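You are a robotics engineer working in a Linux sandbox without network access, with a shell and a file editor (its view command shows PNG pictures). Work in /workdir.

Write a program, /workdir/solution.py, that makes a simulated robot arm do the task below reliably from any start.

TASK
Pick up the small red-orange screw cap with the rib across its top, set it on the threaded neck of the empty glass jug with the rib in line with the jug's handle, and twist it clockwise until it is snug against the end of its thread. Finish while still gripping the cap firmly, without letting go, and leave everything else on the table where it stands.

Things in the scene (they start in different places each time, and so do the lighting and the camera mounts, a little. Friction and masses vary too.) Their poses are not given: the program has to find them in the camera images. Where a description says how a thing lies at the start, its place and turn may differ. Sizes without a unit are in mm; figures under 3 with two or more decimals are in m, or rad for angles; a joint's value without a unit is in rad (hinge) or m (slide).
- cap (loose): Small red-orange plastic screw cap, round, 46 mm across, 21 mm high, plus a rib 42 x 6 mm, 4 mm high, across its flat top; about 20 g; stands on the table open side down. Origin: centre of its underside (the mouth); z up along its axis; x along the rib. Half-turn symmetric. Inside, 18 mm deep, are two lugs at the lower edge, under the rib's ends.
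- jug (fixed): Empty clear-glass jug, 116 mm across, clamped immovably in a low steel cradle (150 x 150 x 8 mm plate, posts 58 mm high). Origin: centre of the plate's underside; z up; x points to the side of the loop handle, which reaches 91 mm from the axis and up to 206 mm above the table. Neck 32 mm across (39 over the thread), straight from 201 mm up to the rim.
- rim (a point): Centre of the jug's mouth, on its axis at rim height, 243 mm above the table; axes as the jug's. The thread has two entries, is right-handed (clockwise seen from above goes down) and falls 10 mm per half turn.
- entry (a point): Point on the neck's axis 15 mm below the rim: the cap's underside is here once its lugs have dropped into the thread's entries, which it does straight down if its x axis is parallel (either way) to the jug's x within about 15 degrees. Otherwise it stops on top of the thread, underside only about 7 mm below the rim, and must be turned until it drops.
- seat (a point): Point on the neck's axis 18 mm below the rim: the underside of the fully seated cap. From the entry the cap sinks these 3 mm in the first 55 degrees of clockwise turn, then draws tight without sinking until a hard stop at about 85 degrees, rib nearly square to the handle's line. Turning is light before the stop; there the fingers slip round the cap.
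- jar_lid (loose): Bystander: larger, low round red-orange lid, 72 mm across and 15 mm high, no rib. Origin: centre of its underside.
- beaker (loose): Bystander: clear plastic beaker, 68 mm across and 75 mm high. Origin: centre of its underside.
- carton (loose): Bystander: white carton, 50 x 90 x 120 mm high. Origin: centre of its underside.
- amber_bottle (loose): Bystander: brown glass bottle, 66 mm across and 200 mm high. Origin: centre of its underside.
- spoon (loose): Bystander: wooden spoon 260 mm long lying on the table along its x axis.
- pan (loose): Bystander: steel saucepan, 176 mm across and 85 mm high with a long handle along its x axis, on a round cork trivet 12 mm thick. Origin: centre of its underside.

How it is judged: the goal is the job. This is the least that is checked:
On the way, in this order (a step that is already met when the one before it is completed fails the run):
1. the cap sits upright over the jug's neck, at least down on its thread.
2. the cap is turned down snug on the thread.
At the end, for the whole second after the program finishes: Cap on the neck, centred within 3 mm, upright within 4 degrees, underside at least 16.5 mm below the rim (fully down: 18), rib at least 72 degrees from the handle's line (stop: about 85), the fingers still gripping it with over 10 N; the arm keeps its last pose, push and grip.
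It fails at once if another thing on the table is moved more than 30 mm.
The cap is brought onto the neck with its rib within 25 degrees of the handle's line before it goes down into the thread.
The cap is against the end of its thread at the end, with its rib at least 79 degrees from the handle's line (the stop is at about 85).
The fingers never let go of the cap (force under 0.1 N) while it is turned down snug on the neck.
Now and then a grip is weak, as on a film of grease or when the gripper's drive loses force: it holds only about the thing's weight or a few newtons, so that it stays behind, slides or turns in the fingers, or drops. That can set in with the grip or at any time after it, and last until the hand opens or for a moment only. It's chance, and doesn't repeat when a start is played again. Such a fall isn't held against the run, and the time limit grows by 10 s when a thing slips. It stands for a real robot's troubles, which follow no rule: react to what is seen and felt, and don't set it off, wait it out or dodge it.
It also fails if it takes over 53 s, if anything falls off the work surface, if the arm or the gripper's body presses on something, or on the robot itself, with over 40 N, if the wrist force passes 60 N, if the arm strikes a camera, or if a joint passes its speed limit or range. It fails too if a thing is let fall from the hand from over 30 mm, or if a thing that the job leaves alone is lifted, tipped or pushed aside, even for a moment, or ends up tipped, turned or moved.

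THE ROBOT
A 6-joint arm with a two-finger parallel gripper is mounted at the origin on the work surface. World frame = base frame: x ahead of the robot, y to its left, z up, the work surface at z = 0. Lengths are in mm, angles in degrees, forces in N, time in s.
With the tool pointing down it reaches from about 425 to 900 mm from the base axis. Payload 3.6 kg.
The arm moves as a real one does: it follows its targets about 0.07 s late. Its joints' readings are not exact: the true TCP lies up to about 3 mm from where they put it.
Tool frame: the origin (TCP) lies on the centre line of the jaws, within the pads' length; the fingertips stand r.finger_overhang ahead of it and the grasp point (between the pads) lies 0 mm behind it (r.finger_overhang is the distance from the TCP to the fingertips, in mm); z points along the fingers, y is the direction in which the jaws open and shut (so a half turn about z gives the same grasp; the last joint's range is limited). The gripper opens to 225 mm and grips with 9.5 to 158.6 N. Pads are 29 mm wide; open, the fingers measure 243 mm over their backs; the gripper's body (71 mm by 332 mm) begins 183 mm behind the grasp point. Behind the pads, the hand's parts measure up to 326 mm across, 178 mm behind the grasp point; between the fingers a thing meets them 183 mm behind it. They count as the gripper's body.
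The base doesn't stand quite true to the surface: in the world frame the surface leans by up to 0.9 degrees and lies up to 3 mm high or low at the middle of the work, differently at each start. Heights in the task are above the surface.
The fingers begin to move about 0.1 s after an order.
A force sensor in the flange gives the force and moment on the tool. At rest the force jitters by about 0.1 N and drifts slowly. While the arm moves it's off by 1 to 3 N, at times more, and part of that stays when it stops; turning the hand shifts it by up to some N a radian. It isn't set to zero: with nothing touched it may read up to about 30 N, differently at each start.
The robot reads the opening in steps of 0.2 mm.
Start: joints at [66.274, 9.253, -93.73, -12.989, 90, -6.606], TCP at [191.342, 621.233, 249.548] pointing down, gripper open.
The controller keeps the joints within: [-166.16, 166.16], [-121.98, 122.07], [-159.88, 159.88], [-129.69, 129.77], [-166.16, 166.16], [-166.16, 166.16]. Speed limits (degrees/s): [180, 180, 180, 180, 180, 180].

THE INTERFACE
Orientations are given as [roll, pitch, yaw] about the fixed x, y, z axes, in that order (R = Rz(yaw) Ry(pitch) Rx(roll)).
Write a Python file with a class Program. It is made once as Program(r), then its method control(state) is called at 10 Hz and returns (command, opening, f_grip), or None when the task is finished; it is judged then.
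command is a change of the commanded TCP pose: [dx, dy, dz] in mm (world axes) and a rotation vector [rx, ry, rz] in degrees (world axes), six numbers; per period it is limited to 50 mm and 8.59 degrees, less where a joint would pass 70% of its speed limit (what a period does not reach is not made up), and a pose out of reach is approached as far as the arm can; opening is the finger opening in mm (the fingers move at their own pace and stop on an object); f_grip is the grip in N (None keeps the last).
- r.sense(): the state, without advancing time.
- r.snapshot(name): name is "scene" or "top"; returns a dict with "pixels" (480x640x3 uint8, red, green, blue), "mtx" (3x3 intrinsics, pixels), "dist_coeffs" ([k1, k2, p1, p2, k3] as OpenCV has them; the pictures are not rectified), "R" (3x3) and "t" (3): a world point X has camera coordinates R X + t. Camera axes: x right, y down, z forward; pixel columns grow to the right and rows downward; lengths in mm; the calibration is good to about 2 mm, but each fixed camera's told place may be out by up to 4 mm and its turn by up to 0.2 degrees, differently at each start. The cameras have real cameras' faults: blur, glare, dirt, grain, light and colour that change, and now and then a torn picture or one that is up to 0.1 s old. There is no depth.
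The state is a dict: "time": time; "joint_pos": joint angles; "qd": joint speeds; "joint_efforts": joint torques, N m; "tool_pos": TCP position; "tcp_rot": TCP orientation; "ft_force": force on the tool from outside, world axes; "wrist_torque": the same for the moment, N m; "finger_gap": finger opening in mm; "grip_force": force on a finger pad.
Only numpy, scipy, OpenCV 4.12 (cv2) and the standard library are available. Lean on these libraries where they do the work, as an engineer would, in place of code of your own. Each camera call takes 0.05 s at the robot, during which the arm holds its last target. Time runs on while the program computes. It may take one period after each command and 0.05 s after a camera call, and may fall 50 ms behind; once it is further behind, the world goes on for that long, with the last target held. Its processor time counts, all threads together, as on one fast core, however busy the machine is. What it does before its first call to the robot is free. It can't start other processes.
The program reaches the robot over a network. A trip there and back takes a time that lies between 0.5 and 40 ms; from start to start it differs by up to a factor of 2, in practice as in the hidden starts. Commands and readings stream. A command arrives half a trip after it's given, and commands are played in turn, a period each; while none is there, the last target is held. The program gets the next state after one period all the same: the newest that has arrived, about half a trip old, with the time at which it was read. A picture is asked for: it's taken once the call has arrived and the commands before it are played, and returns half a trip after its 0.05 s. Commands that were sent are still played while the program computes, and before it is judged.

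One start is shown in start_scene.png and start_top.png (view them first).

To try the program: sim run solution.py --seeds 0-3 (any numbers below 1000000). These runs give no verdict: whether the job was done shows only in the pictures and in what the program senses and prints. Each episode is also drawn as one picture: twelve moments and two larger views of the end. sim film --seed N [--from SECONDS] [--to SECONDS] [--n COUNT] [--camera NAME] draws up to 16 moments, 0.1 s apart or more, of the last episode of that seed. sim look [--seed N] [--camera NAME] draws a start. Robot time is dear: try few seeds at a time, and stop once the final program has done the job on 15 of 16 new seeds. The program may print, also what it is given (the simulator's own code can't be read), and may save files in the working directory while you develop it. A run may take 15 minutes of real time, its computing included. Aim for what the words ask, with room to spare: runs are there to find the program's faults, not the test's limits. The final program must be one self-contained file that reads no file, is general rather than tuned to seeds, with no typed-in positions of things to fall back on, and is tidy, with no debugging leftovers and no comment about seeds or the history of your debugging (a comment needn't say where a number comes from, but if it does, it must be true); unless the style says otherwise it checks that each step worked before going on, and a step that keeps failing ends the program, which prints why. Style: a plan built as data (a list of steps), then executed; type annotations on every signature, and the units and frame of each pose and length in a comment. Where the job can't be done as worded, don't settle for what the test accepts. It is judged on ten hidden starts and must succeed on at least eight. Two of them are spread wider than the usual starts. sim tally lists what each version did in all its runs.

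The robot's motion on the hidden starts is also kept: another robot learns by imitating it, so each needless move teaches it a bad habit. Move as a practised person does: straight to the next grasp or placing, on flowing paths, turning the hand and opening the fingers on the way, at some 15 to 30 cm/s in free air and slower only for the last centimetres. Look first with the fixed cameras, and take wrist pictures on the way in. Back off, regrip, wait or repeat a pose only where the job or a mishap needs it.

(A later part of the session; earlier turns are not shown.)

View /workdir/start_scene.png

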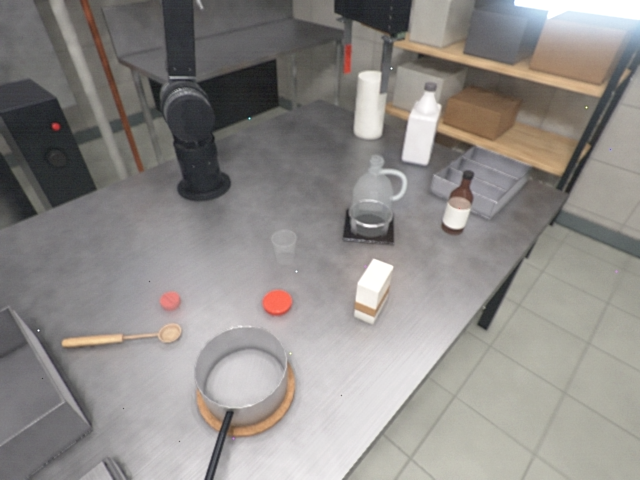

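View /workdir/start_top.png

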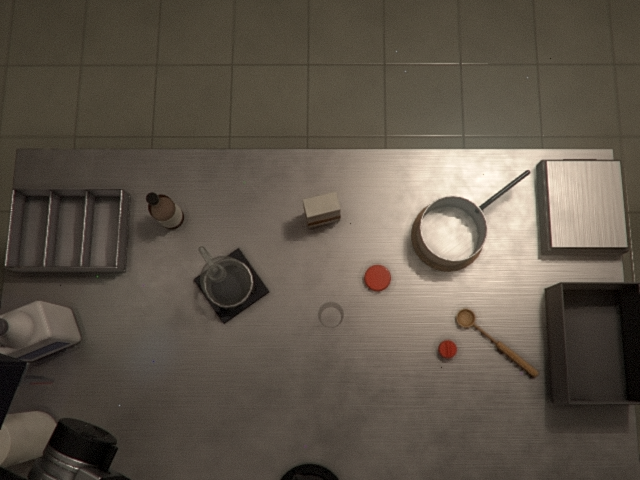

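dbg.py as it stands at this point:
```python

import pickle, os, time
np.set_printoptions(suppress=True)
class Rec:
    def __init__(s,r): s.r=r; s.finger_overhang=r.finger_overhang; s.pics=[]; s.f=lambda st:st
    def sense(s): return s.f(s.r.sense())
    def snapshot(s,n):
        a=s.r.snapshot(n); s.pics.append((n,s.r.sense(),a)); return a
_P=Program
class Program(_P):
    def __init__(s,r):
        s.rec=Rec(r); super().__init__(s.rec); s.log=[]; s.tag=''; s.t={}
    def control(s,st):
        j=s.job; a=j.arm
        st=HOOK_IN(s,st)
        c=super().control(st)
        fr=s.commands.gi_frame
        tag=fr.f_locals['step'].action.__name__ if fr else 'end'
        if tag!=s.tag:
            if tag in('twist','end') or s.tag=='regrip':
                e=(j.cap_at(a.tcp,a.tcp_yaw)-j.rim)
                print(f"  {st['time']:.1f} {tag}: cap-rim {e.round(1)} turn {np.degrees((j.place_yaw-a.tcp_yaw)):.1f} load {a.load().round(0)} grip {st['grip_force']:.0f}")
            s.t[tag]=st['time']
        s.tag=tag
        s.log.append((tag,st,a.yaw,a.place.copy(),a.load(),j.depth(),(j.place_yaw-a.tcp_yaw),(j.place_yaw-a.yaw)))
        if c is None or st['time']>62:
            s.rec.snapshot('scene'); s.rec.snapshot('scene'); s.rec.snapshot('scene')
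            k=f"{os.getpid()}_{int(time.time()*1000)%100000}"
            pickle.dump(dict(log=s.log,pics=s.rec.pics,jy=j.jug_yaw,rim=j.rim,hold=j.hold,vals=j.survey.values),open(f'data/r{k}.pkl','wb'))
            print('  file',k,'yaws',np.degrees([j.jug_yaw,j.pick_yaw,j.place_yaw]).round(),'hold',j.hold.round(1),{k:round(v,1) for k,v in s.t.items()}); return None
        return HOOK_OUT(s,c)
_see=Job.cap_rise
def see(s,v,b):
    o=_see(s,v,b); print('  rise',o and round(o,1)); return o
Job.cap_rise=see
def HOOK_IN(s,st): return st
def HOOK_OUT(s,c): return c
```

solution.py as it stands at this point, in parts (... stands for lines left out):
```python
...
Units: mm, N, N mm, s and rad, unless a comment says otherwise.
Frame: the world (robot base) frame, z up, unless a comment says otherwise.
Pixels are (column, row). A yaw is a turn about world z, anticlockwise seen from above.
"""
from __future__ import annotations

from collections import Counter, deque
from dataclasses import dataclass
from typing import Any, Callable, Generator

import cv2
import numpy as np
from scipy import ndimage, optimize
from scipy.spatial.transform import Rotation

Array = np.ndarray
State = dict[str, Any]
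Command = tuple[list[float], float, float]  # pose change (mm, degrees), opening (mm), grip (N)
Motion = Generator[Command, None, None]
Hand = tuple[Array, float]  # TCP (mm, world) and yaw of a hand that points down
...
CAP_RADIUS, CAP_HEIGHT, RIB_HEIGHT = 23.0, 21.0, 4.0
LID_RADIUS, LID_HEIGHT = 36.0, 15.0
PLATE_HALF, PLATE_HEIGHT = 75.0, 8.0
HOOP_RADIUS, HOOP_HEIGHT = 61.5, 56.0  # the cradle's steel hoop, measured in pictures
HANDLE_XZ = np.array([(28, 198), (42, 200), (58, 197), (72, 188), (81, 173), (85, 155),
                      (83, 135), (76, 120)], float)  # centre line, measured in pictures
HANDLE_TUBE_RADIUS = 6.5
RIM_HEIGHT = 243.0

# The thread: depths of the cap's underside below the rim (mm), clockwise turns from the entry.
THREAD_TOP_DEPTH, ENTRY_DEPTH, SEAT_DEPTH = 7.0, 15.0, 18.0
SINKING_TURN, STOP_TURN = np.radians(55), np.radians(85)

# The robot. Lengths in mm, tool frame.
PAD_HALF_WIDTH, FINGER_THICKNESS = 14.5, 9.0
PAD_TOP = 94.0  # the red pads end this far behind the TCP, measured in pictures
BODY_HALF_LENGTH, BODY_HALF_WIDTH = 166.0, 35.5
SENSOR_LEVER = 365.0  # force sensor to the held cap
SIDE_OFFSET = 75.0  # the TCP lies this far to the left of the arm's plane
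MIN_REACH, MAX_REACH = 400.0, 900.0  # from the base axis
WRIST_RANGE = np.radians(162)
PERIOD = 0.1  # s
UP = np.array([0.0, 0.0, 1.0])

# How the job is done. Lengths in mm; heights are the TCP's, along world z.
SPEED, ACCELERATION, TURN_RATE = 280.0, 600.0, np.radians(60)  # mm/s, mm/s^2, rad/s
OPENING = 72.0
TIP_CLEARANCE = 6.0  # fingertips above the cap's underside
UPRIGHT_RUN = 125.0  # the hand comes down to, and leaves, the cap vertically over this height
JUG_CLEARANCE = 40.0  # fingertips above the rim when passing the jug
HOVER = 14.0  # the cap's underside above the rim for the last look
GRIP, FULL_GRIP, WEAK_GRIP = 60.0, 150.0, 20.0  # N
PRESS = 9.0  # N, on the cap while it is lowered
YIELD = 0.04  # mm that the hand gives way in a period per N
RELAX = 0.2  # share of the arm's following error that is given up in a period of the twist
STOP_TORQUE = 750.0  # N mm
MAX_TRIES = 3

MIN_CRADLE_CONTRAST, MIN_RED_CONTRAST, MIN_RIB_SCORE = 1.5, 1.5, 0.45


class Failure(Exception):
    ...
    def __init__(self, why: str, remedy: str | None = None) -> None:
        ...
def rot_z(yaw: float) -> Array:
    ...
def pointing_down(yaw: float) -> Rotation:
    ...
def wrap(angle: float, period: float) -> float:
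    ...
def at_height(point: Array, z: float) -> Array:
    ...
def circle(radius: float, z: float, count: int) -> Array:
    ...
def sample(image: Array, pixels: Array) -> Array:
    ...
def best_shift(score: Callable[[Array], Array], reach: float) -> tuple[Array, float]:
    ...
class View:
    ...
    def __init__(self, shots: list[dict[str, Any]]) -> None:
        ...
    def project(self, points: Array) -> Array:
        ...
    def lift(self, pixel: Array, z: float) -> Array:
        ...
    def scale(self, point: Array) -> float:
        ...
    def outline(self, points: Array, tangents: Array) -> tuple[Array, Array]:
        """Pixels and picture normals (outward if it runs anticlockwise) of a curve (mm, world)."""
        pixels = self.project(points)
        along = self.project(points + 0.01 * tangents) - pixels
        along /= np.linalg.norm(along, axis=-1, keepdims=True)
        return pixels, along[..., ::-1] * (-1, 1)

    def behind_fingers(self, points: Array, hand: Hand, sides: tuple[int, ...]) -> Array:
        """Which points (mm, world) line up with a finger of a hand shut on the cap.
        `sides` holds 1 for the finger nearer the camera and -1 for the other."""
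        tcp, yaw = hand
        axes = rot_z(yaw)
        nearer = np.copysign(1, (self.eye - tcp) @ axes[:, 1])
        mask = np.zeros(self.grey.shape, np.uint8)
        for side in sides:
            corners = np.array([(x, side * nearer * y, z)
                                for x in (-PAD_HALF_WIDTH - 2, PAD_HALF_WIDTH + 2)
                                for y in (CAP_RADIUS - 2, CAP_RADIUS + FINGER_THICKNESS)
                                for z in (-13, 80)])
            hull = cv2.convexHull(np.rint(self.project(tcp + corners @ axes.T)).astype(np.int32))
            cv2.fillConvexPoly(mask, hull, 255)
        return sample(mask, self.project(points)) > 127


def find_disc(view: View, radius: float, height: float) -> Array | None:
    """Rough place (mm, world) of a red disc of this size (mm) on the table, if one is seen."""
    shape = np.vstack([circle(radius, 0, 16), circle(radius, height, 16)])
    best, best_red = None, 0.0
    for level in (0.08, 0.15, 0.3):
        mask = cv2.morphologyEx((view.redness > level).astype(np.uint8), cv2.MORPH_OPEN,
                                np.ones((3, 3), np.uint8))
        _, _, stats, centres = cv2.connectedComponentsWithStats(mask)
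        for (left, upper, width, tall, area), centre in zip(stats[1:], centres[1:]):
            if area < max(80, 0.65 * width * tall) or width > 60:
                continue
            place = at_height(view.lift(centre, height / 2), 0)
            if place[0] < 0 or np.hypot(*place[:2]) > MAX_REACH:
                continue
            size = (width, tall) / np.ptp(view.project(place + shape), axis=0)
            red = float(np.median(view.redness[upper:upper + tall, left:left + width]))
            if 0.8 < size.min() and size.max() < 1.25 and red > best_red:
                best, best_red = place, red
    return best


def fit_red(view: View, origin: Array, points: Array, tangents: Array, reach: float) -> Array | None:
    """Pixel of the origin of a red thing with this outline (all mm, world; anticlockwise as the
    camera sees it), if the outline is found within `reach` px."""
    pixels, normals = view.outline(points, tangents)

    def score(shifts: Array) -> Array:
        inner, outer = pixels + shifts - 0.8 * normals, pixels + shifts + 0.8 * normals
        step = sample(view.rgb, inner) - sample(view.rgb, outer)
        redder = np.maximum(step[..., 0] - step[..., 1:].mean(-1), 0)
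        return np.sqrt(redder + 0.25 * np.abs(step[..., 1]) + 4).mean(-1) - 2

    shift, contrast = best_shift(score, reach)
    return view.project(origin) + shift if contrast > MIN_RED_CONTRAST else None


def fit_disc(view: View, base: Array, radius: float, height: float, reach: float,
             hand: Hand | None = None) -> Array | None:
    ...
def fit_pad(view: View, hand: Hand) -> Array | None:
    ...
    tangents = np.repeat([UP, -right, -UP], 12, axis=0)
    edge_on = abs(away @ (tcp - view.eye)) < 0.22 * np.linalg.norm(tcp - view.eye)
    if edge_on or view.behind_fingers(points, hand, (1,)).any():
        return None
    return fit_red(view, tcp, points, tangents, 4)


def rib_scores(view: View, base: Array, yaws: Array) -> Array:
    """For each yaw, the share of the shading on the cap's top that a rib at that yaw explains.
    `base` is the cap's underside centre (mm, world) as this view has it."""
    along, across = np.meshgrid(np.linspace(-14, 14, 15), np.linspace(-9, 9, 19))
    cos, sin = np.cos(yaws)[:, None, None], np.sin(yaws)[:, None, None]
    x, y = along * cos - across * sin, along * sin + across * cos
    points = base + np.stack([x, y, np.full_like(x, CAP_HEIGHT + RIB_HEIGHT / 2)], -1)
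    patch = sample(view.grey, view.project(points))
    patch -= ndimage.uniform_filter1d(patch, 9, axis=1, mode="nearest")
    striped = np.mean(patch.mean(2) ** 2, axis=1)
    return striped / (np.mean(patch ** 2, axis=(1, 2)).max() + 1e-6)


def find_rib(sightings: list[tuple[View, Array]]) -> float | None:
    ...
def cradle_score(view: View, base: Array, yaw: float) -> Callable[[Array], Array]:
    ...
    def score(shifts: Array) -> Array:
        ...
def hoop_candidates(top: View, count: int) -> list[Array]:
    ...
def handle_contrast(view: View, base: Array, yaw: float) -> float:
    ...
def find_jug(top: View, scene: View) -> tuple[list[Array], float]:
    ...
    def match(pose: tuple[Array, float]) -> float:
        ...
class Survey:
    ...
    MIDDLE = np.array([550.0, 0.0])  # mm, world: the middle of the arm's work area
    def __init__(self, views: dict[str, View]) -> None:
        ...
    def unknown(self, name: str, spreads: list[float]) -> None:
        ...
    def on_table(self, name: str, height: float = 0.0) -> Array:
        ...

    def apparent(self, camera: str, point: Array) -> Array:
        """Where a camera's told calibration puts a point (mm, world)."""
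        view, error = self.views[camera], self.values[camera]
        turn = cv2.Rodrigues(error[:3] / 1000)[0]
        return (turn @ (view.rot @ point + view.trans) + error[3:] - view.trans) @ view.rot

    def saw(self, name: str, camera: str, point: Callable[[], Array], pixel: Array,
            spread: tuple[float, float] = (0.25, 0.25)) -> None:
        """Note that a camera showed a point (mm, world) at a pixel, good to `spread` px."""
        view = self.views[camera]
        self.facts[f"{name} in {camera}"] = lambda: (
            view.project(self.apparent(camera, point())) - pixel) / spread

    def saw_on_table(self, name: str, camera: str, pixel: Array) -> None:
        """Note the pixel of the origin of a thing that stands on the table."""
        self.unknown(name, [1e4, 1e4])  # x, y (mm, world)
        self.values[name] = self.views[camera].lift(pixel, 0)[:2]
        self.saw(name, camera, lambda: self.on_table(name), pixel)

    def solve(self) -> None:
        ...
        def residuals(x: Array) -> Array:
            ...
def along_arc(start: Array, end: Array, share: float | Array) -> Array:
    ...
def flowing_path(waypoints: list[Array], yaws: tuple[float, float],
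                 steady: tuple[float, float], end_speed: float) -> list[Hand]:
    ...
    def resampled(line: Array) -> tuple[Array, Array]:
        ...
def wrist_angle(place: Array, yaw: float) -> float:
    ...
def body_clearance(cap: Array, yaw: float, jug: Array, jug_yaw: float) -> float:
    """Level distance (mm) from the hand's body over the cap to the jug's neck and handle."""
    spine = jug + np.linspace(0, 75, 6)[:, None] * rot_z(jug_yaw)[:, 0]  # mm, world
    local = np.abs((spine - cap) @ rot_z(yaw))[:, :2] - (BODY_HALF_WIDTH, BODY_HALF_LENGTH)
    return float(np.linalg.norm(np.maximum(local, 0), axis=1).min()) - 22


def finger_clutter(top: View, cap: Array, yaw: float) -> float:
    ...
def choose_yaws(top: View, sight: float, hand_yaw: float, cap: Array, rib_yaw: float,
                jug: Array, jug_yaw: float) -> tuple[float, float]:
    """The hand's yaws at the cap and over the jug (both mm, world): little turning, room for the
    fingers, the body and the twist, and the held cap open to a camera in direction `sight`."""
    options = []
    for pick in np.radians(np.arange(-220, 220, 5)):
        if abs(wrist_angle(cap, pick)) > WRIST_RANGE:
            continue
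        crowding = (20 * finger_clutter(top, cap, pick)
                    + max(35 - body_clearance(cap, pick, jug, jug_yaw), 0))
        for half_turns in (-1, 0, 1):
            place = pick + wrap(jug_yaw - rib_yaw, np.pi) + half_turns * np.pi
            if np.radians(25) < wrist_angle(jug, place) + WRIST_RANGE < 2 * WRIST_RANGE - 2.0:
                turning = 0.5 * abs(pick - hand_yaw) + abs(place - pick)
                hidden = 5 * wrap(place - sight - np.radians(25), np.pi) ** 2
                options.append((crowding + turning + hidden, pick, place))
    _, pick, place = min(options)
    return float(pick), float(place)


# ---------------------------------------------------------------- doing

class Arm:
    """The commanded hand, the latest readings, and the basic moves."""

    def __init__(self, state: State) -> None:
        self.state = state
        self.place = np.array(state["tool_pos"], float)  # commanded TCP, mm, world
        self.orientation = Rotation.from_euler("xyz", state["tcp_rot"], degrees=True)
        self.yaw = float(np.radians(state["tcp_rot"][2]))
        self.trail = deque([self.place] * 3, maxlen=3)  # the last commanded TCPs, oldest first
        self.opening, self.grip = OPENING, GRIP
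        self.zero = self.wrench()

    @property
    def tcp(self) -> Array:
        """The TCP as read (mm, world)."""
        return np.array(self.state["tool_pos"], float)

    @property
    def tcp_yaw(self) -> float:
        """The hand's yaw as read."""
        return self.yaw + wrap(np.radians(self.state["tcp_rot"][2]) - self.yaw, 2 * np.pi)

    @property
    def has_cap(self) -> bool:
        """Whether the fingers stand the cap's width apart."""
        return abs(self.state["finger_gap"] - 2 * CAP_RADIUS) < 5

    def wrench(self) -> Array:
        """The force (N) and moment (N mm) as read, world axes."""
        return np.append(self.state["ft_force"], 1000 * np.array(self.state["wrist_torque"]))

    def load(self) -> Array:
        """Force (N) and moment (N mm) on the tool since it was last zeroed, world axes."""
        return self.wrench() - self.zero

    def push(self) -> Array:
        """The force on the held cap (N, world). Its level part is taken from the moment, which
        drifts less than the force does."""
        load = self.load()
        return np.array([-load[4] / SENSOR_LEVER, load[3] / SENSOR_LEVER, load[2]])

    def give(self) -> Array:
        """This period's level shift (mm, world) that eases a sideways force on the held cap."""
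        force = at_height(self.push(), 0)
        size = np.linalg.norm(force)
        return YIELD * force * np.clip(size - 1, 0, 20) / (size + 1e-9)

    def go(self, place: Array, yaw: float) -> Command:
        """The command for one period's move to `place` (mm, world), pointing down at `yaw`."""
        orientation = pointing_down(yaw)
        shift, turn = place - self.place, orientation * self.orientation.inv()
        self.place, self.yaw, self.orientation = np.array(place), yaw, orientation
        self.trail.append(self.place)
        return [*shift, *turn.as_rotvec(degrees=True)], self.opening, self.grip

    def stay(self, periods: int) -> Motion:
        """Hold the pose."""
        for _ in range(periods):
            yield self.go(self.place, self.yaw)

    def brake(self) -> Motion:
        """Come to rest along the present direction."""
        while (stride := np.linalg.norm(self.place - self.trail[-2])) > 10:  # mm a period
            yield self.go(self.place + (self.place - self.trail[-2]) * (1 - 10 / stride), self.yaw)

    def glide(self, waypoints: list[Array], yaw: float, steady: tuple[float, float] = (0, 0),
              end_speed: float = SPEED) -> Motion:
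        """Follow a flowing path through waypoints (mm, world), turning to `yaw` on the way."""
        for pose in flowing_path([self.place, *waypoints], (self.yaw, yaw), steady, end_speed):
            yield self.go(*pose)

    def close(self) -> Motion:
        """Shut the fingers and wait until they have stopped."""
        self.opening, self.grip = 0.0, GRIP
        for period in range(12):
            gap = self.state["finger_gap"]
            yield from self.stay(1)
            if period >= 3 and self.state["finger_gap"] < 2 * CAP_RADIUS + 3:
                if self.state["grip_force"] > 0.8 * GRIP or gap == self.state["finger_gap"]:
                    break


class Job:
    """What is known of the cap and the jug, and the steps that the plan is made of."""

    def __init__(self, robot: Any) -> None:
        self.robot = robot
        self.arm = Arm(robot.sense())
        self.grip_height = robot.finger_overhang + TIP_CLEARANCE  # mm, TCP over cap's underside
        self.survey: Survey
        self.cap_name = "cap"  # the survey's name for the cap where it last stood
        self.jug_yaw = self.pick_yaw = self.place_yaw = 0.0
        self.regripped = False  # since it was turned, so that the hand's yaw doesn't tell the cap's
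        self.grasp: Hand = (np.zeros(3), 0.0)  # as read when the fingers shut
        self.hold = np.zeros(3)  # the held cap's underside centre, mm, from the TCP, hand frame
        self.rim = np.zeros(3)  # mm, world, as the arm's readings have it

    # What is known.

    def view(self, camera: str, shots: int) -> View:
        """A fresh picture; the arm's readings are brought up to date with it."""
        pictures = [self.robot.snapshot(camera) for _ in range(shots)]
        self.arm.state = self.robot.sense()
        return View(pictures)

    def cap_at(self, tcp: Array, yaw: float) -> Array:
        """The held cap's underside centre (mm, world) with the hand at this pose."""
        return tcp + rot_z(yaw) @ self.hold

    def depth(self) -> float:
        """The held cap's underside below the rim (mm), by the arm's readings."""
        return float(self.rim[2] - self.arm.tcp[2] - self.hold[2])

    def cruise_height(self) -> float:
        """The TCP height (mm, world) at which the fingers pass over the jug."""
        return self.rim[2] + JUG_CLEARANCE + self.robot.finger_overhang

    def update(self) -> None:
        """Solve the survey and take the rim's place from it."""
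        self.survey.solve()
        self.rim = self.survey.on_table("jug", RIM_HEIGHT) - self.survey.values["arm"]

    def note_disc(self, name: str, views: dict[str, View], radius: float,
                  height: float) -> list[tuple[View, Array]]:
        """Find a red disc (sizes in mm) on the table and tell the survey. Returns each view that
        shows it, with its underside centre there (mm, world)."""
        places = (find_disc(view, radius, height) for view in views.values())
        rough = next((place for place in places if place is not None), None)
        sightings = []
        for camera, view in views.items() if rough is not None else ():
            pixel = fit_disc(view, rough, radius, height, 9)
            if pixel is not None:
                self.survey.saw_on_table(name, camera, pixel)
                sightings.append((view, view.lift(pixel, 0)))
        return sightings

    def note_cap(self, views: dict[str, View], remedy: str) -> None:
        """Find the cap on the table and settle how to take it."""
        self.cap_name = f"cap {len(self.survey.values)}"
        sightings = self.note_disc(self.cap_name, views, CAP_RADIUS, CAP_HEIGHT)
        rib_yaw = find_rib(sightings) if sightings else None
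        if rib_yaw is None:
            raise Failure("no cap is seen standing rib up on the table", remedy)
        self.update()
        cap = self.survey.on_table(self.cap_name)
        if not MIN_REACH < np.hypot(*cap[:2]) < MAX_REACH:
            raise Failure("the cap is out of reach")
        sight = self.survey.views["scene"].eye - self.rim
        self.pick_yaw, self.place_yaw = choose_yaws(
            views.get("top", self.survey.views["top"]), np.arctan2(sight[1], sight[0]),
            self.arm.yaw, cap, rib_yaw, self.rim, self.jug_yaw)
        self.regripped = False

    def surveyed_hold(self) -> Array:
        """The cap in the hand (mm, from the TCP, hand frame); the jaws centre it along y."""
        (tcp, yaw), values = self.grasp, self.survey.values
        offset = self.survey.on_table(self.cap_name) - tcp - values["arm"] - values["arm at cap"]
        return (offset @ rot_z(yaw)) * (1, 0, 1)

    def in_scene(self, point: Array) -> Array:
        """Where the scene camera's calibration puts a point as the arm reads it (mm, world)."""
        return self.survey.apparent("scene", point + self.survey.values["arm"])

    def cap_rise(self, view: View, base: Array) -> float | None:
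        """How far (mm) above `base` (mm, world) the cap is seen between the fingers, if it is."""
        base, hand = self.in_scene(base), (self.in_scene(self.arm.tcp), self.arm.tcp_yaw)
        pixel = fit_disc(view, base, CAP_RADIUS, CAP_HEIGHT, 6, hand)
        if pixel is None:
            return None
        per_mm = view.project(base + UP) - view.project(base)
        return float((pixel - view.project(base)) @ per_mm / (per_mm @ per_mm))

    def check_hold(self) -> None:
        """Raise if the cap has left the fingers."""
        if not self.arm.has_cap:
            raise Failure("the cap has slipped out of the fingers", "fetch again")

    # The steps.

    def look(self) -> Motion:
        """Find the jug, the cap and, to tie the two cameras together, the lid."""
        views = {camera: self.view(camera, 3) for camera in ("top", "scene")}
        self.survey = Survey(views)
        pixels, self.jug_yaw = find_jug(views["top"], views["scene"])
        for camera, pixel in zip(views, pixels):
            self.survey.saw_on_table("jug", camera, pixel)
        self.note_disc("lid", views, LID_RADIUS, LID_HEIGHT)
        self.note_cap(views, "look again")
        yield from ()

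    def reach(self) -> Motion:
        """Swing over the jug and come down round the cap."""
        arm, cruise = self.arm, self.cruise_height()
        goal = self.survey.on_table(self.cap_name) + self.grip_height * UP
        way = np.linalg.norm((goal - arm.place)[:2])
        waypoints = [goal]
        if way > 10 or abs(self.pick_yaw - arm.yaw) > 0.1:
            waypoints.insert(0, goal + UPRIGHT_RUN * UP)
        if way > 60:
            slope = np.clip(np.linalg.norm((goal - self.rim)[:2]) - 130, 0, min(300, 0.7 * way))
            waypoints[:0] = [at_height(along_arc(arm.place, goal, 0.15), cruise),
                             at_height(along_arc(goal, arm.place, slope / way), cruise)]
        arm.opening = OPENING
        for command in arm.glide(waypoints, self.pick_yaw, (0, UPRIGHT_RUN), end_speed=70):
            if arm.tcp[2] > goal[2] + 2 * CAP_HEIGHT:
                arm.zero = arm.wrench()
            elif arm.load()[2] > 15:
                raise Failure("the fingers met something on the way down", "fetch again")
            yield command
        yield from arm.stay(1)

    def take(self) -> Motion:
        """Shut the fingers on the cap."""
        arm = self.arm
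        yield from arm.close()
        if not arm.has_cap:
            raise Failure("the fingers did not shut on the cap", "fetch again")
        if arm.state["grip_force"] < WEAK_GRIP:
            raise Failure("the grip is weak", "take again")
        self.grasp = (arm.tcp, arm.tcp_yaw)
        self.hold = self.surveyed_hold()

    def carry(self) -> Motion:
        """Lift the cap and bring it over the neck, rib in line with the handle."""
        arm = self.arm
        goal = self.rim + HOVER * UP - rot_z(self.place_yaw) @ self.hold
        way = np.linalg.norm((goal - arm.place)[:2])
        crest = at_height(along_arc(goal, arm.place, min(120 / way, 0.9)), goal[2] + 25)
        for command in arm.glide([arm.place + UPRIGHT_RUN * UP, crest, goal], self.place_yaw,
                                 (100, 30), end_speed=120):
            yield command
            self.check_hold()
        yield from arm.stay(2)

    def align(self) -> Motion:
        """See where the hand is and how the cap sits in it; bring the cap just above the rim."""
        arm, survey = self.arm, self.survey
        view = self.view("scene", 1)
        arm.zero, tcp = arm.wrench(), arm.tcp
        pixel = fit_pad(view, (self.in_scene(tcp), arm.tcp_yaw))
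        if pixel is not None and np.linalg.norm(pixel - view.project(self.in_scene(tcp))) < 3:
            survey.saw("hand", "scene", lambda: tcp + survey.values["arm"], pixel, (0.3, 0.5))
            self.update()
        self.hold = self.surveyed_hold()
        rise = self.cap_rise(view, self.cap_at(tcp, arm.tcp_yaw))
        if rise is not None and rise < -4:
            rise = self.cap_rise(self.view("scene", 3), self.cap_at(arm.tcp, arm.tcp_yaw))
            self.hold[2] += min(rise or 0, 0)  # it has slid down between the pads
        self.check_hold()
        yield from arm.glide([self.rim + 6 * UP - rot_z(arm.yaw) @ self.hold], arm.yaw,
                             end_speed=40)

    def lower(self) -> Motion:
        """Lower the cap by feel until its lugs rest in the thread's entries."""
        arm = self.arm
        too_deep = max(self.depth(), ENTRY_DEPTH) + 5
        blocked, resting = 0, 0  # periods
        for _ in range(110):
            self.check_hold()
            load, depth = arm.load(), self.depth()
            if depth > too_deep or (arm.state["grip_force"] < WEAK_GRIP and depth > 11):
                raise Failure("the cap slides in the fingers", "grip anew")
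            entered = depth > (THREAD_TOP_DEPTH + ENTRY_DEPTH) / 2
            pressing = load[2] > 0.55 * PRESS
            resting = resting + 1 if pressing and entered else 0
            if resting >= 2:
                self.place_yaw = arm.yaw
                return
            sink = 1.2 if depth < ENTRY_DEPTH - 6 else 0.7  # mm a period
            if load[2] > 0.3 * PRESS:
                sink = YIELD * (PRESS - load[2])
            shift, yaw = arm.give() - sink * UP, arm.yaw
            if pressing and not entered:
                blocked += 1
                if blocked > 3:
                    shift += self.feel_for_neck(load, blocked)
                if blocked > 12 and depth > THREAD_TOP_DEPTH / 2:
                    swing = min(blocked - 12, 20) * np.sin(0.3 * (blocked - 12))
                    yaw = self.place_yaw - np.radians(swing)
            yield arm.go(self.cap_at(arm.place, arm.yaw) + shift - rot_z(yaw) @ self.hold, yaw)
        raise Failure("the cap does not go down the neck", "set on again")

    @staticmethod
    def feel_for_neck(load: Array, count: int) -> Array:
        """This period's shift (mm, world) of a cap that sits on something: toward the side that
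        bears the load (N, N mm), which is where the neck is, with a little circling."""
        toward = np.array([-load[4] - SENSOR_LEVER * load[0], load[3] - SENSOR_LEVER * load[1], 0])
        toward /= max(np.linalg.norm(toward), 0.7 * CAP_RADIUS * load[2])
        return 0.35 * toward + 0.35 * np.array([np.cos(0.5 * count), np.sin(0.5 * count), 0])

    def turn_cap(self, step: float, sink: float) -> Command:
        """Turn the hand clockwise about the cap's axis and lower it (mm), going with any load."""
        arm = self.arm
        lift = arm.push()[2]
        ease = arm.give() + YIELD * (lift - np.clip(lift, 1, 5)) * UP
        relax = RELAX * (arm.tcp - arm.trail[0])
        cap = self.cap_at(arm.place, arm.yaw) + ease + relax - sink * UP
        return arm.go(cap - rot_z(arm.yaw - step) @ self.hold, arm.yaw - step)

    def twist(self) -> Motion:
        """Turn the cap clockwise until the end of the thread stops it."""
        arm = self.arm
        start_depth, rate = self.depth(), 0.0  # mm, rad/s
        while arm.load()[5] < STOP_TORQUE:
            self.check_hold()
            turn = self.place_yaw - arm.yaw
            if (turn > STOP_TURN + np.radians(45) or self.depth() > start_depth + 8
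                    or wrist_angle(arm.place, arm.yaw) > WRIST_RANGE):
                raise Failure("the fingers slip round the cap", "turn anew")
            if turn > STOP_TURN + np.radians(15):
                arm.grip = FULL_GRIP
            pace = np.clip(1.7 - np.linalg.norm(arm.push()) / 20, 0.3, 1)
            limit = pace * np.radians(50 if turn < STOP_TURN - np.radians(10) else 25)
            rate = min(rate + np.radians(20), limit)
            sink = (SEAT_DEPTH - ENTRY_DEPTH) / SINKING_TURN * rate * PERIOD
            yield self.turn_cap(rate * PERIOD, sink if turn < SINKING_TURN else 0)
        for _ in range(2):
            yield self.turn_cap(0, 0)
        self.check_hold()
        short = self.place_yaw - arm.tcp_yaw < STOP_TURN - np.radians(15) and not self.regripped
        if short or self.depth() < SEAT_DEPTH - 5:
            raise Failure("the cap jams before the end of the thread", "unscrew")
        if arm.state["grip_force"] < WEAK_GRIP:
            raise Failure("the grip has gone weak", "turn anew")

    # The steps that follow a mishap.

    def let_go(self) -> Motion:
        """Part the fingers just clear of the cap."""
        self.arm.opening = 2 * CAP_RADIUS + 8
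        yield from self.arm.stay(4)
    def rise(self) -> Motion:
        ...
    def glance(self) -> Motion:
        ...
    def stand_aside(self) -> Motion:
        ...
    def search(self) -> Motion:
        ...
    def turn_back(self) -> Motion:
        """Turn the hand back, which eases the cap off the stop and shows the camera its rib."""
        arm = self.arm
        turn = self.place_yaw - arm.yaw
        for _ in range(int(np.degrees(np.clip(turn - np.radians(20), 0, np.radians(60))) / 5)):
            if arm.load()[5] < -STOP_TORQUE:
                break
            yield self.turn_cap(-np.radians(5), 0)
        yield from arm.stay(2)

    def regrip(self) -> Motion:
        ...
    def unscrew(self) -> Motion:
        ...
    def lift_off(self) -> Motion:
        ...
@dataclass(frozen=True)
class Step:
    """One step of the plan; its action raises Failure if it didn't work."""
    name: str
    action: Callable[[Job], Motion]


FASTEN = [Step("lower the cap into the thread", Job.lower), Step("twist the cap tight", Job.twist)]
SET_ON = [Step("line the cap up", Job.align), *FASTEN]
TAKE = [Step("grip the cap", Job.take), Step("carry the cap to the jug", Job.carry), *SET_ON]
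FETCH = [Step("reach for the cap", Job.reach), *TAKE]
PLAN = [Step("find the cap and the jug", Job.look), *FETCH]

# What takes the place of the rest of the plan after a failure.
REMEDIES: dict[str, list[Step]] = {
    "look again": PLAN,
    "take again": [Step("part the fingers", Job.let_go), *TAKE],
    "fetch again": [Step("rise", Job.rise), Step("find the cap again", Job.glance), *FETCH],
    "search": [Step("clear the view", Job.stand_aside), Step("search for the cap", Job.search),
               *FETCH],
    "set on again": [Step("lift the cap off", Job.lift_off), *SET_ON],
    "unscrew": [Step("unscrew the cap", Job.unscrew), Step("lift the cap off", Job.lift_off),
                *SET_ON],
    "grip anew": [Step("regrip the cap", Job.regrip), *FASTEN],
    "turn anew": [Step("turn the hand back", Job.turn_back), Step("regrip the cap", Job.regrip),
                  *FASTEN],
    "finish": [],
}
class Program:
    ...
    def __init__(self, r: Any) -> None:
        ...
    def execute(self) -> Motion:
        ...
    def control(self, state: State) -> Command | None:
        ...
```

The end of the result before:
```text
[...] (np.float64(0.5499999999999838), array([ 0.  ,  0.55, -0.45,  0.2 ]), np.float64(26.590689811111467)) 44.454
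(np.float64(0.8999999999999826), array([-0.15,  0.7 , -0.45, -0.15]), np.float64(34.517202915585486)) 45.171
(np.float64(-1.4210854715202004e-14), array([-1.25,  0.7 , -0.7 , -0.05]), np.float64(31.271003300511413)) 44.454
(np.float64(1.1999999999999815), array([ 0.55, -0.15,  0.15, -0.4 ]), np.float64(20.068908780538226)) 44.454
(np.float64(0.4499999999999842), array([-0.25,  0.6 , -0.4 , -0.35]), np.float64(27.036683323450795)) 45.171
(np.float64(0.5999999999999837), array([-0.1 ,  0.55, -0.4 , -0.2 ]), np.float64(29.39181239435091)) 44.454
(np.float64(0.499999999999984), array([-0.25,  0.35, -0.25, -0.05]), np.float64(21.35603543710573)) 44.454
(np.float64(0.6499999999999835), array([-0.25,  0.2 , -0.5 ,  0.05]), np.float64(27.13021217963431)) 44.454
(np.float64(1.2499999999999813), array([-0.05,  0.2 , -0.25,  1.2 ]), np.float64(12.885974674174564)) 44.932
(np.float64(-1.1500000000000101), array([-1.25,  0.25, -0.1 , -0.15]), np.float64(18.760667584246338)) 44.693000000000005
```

```bash
cd /workdir; python3 - <<'E'
exec(open('ed.py').read())
rep("PAD_HALF_WIDTH, FINGER_THICKNESS = 14.5, 9.0\n","SENSOR_LEVER",'''# Boxes as (x, y, z) ranges in the hand frame: the tool frame with z turned up.
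FINGER = ((-14.0, 14.0), (24.0, 33.0), (-11.0, 178.0))  # as pictures show it, shut on the cap
BODY = ((-35.5, 35.5), (-166.0, 166.0), (178.0, 300.0))
PAD_TOP = 94.0  # the red pads end this far above the TCP, measured in pictures
''')
rep("# The robot. Lengths in mm, tool frame.\n","# The robot. Lengths in mm.\n")
rep("- (BODY_HALF_WIDTH, BODY_HALF_LENGTH)","- (BODY[0][1], BODY[1][1])")
rep("from dataclasses import dataclass\n","from dataclasses import dataclass\nfrom itertools import product\n")
rep("    def behind_fingers(","def find_disc",'''    def hidden(self, points: Array, corners: Array) -> Array:
        """Which points line up with a convex thing that has these corners (all mm, world)."""
        hull = cv2.convexHull(self.project(corners).astype(np.float32))
        return np.array([cv2.pointPolygonTest(hull, tuple(pixel), True) > -0.7
                         for pixel in self.project(points)])


def hand_boxes(view: View, hand: Hand) -> list[Array]:
    """Corners (mm, world) of the finger nearer the camera, the other finger and the body."""
    tcp, yaw = hand
    if rot_z(yaw)[:, 1] @ (view.eye - tcp) < 0:
        yaw += np.pi
    return [tcp + np.array(list(product(*box))) @ rot_z(turn).T
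            for box, turn in ((FINGER, yaw), (FINGER, yaw + np.pi), (BODY, yaw))]


''')
rep("def fit_red(","def rib_scores",'''def red_edge(view: View, pixels: Array, normals: Array) -> Array:
    """The mean strength of an outline that is red on the inside; pixels are ... x points x 2."""
    step = sample(view.rgb, pixels - 0.8 * normals) - sample(view.rgb, pixels + 0.8 * normals)
    redder = np.maximum(step[..., 0] - step[..., 1:].mean(-1), 0)
    return np.sqrt(redder + 0.25 * np.abs(step[..., 1]) + 4).mean(-1) - 2


def fit_disc(view: View, base: Array, radius: float, height: float, reach: float,
             hand: Hand | None = None) -> Array | None:
    """Pixel of an upright red disc's underside centre, if it is within `reach` px of `base`
    (mm, world). Radius and height are in mm; `hand` is a hand that holds it."""
    upper, lower = circle(radius, height, 48), circle(radius, 0, 48)
    near = lower @ (view.eye - base) > radius ** 2
    edge = np.where(near[:, None], lower, upper)
    for finger in hand_boxes(view, hand)[:2] if hand is not None else ():
        edge = edge[~view.hidden(base + edge, finger)]
    pixels, normals = view.outline(base + edge, np.cross(UP, edge))
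    shift, contrast = best_shift(lambda shifts: red_edge(view, pixels + shifts, normals), reach)
    return view.project(base) + shift if contrast > MIN_RED_CONTRAST else None


def fit_hand(view: View, hand: Hand) -> tuple[Array, Array] | None:
    """Pixel of the TCP of a hand shut on the cap, if it shows, and a matrix that turns an error of
    that pixel into spreads. The fingers' edges fix it sideways, the far pad's top end lengthways."""
    tcp = hand[0]
    near, far, body = hand_boxes(view, hand)
    sideways = np.cross(UP, view.eye - tcp)
    points = []
    for finger, screens in ((near, [body]), (far, [body, near])):
        for extreme in (np.argmin, np.argmax):
            corner = at_height(finger[extreme(finger @ sideways)], tcp[2])
            line = corner + np.linspace(30, PAD_TOP, 10)[:, None] * UP
            points += list(line[~np.any([view.hidden(line, box) for box in screens], axis=0)])
    if len(points) < 15:
        return None
    pixels, normals = view.outline(np.array(points), UP)
    across, along = normals[0], normals[0][::-1] * (1, -1)
    ticks = np.arange(-4, 4.01, 0.1)[:, None, None]
    moved = pixels + ticks * across
    step = sample(view.rgb, moved + 0.8 * normals) - sample(view.rgb, moved - 0.8 * normals)
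    scores = np.sqrt(np.linalg.norm(step, axis=-1) + 4).mean(-1)
    if scores.max() < 1.15 * np.median(scores):
        return None
    shift, weights = ticks[np.argmax(scores), 0] * across, np.array([across / 0.3, along * 0])

    ends = sorted((at_height(far[i], tcp[2] + PAD_TOP) for i in (0, 4)), key=sideways.dot)
    top = np.linspace(ends[1], ends[0], 12)[2:-2]
    top = top[~view.hidden(top, near) & ~view.hidden(top, body)]
    if len(top) > 3 and abs(np.diff(view.project(np.array(ends)) @ across)[0]) > 3:
        pixels, normals = view.outline(top, ends[0] - ends[1])
        scores = red_edge(view, pixels + shift + ticks * along, normals)
        if scores.max() > MIN_RED_CONTRAST:
            shift, weights[1] = shift + ticks[np.argmax(scores), 0] * along, along / 0.5
    return view.project(tcp) + shift, weights


''')
rep("    def saw(self","    def saw_on_table",'''    def saw(self, name: str, camera: str, point: Callable[[], Array], pixel: Array,
            weights: Array) -> None:
        """Note that a camera showed a point (mm, world) at a pixel; the matrix `weights` (1/px)
        turns an error of that pixel into spreads."""
        view = self.views[camera]
        self.facts[f"{name} in {camera}"] = lambda: weights @ (
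            view.project(self.apparent(camera, point())) - pixel)

''')
rep("lambda: self.on_table(name), pixel)","lambda: self.on_table(name), pixel, np.eye(2) / 0.25)")
rep("    def cap_rise(",'''    def note_hand(self, name: str, errors: tuple[str, ...]) -> View:
        """Show the survey the hand, whose reading is off by these of its unknowns."""
        view = self.view("scene", 1)
        tcp, survey = self.arm.tcp, self.survey
        fit = fit_hand(view, (self.in_scene(tcp), self.arm.tcp_yaw))
        if fit is not None:
            survey.saw(name, "scene", lambda: tcp + sum(survey.values[e] for e in errors), *fit)
            self.update()
        return view

    def cap_rise(''')
rep('''        self.grasp = (arm.tcp, arm.tcp_yaw)
''','''        self.note_hand("hand at cap", ("arm", "arm at cap"))
        self.grasp = (arm.tcp, arm.tcp_yaw)
''')
rep('''        arm, survey = self.arm, self.survey
        view = self.view("scene", 1)''','''        self.hold = self.surveyed_hold()
        rise''','''        arm = self.arm
        view = self.note_hand("hand at jug", ("arm",))
        arm.zero = arm.wrench()
''')
rep("self.cap_at(tcp, arm.tcp_yaw))\n        if rise is","self.cap_at(arm.tcp, arm.tcp_yaw))\n        if rise is")
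rep("GRIP, FULL_GRIP, WEAK_GRIP = 60.0, 150.0, 20.0  # N","GRIP, LIGHT_GRIP, FULL_GRIP, WEAK_GRIP = 60.0, 20.0, 110.0, 14.0  # N")
rep("STOP_TORQUE = 750.0  # N mm","STOP_FELT, STOP_HELD = 300.0, 400.0  # N mm of torque gained over the last degrees of a turn")
rep("    def twist(self)","    # The steps that follow",'''    def torque_gain(self, record: list[tuple[float, float]]) -> float:
        """Add the hand's yaw and torque (N mm) to a record; return the torque gained over the last
        7 degrees. The reading itself drifts too much as the hand turns."""
        yaw, torque = self.arm.tcp_yaw, float(self.arm.load()[5])
        record.append((yaw, torque))
        earlier = [then for at, then in record if abs(at - yaw) > np.radians(7)]
        return torque - (earlier[-1] if earlier else record[0][1])

    def twist(self) -> Motion:
        """Turn the cap clockwise until the end of the thread stops it. The grip is light at first,
        so that the cap can shift between the pads, and firm for the last of the turn."""
        arm = self.arm
        record: list[tuple[float, float]] = []
        start_depth, rate, felt = self.depth(), 0.0, False  # mm, rad/s
        for _ in range(120):
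            self.check_hold()
            if self.torque_gain(record) > STOP_FELT:
                felt, rate, arm.grip = True, 0.0, max(arm.grip, GRIP)
                for _ in range(3):
                    yield self.turn_cap(0, 0)
                if self.torque_gain(record) > STOP_HELD:
                    return
            turn = self.place_yaw - arm.yaw
            to_go = np.degrees(STOP_TURN - turn)
            if (to_go < -45 or self.depth() > start_depth + 8
                    or wrist_angle(arm.place, arm.yaw) > WRIST_RANGE):
                raise Failure("the fingers slip round the cap", "turn anew")
            arm.grip = FULL_GRIP if to_go < -20 else GRIP if to_go < 10 or felt else LIGHT_GRIP
            limit = np.interp(to_go, (-25, -20, 2, 14), (25, 13, 13, 13 if felt else 50))  # deg/s
            pace = np.interp(np.linalg.norm(arm.push()), (15, 35), (1, 0))
            rate = min(rate + np.radians(20), pace * np.radians(limit))
            sink = (SEAT_DEPTH - ENTRY_DEPTH) / SINKING_TURN * rate * PERIOD
            yield self.turn_cap(rate * PERIOD, sink if turn < SINKING_TURN else 0)
        raise Failure("the cap binds in the thread", "unscrew")

    def confirm(self) -> Motion:
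        """Check that it is the thread's end that stopped the cap, and that the grip is firm."""
        arm = self.arm
        self.check_hold()
        short = self.place_yaw - arm.tcp_yaw < STOP_TURN - np.radians(22) and not self.regripped
        if short or self.depth() < SEAT_DEPTH - 5:
            raise Failure("the cap jams before the end of the thread", "unscrew")
        if arm.state["grip_force"] < WEAK_GRIP:
            raise Failure("the grip has gone weak", "turn anew")
        yield from ()

''')
rep('''FASTEN = [Step("lower the cap into the thread", Job.lower), Step("twist the cap tight", Job.twist)]''','''FASTEN = [Step("lower the cap into the thread", Job.lower), Step("twist the cap tight", Job.twist),
          Step("confirm that the cap is tight", Job.confirm)]''')
rep('''        turn = self.place_yaw - arm.yaw
        for _ in range(int''','''        turn = self.place_yaw - arm.yaw
        record: list[tuple[float, float]] = []
        arm.grip = LIGHT_GRIP
        for _ in range(int''')
rep("if arm.load()[5] < -STOP_TORQUE:","if self.torque_gain(record) < -STOP_HELD and len(record) > 5:")
rep("if blocked > 12 and depth","if blocked > 25 and depth")
rep("min(blocked - 12, 20) * np.sin(0.3 * (blocked - 12))","min(blocked - 25, 20) * np.sin(0.3 * (blocked - 25))")
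d=open('dbg.py').read()
d=d.replace("        if c is None or st['time']>62:","""        if np.linalg.norm(a.push())>42 and tag!='reach': print('  HIGH',tag,round(st['time'],1),a.load().round(0),(a.tcp-a.place).round(1),round(j.depth(),1),round(np.degrees(j.place_yaw-a.tcp_yaw),1),st['grip_force'])
        if c is None or st['time']>62:""")
open('dbg.py','w').write(d)
E
mkdir -p old; mv data/r*.pkl old/
cat solution.py dbg.py > dev.py; sim run dev.py --seeds 4-9 | grep -v drawn
```

```text
seed 4: ran (16.3 s, 0.19 s of it while the program computed)
  peaks (forces smoothed over 0.04 s; joint_speed as a share of its limit): {'wrist_N': 9.51, 'joint_speed': 0.34}
  printed:
      rise 3.5
      12.2 twist: cap-rim [  3.5  -1.2 -16.1] turn 0.1 load [ -1.   3.  10. 762. 461. -11.] grip 60
    The cap is tight on the jug.
      14.7 end: cap-rim [  2.8  -0.8 -19.5] turn 87.1 load [  -7.    5.    5. 1309. 1353.  487.] grip 60
      file 21188_50874 yaws [-38.  70. 147.] hold [ -0.4   0.  -18.2] {'reach': 0.0, 'take': 5.1, 'carry': 5.5, 'align': 8.5, 'lower': 8.9, 'twist': 12.2, 'end': 14.7}
seed 5: ran (18.04 s, 0.08 s of it while the program computed)
  peaks (forces smoothed over 0.04 s; joint_speed as a share of its limit): {'wrist_N': 28.51, 'joint_speed': 0.35}
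  printed:
      rise 2.9
      13.2 twist: cap-rim [  3.4   0.3 -16. ] turn 0.0 load [  -2.   -1.   12. -246.  629.  -71.] grip 60
    The cap is tight on the jug.
      16.5 end: cap-rim [ -0.2  -0.4 -19.5] turn 88.4 load [  -3.    1.   16. -382. 1443. 1333.] grip 60
      file 21189_51286 yaws [-20. 100. 145.] hold [ -0.    0.  -18.1] {'reach': 0.0, 'take': 6.1, 'carry': 6.5, 'align': 10.0, 'lower': 10.4, 'twist': 13.2, 'end': 16.5}
seed 6: ran (19.44 s, 0.13 s of it while the program computed)
  peaks (forces smoothed over 0.04 s; joint_speed as a share of its limit): {'wrist_N': 22.28, 'joint_speed': 0.28}
  printed:
      rise 5.9
      15.2 twist: cap-rim [  5.8  -1.5 -11.7] turn 0.0 load [ -14.    3.   12.  848. 5184.   13.] grip 60
    The cap is tight on the jug.
      17.9 end: cap-rim [  4.5  -2.4 -18.2] turn 88.2 load [  -2.    3.    5.  486. 2092.   -7.] grip 60
      file 21190_54019 yaws [-11. 105. 145.] hold [  3.9   0.  -16.4] {'reach': 0.0, 'take': 6.2, 'carry': 6.6, 'align': 9.8, 'lower': 10.2, 'twist': 15.2, 'end': 17.9}
seed 7: ran (17.01 s, 0.2 s of it while the program computed)
  peaks (forces smoothed over 0.04 s; joint_speed as a share of its limit): {'wrist_N': 31.61, 'joint_speed': 0.3}
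  printed:
      rise 0.6
      12.3 twist: cap-rim [  0.8  -1.9 -13.3] turn 0.0 load [  -2.   -1.   12. -363.  992.  -37.] grip 60
    The cap is tight on the jug.
      15.4 end: cap-rim [  1.7  -1.9 -16.6] turn 89.8 load [  -6.    4.   14. 2091. 2750.  473.] grip 60
      file 21191_49934 yaws [-25. 140. 140.] hold [  3.2  -0.  -16.6] {'reach': 0.0, 'take': 5.4, 'carry': 5.8, 'align': 8.5, 'lower': 8.9, 'twist': 12.3, 'end': 15.4}
seed 8: ran (24.38 s, 0.17 s of it while the program computed)
  peaks (forces smoothed over 0.04 s; joint_speed as a share of its limit): {'wrist_N': 19.02, 'joint_speed': 0.47}
  printed:
      rise -1.6
      20.8 twist: cap-rim [ -1.5   2.2 -14.6] turn 0.0 load [  -6.    3.    9.  984. 2460.   33.] grip 60
    The cap is tight on the jug.
      22.8 end: cap-rim [  1.3   4.  -16.9] turn 77.6 load [   11.     8.    16.  3045. -2305.   942.] grip 60
      file 22146_76775 yaws [ 27.  50. -43.] hold [ -1.    0.  -17.3] {'reach': 0.0, 'take': 6.0, 'carry': 6.4, 'align': 9.5, 'lower': 9.9, 'twist': 20.8, 'end': 22.8}
seed 9: ran (16.21 s, 0.09 s of it while the program computed)
  peaks (forces smoothed over 0.04 s; joint_speed as a share of its limit): {'wrist_N': 34.63, 'joint_speed': 0.45}
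  printed:
      rise 0.4
      11.2 twist: cap-rim [  2.6  -2.  -13.7] turn 0.0 load [ -2.   0.  11.  -2. 651. -54.] grip 60
    The cap is tight on the jug.
      14.6 end: cap-rim [  0.7  -2.7 -17.9] turn 89.8 load [    5.     5.     1.   824. -1834.   339.] grip 60
      file 22170_68900 yaws [ 25.  40. -28.] hold [ -1.6   0.  -17.7] {'reach': 0.0, 'take': 4.8, 'carry': 5.2, 'align': 7.8, 'lower': 8.1, 'twist': 11.2, 'end': 14.6}
6 run
```

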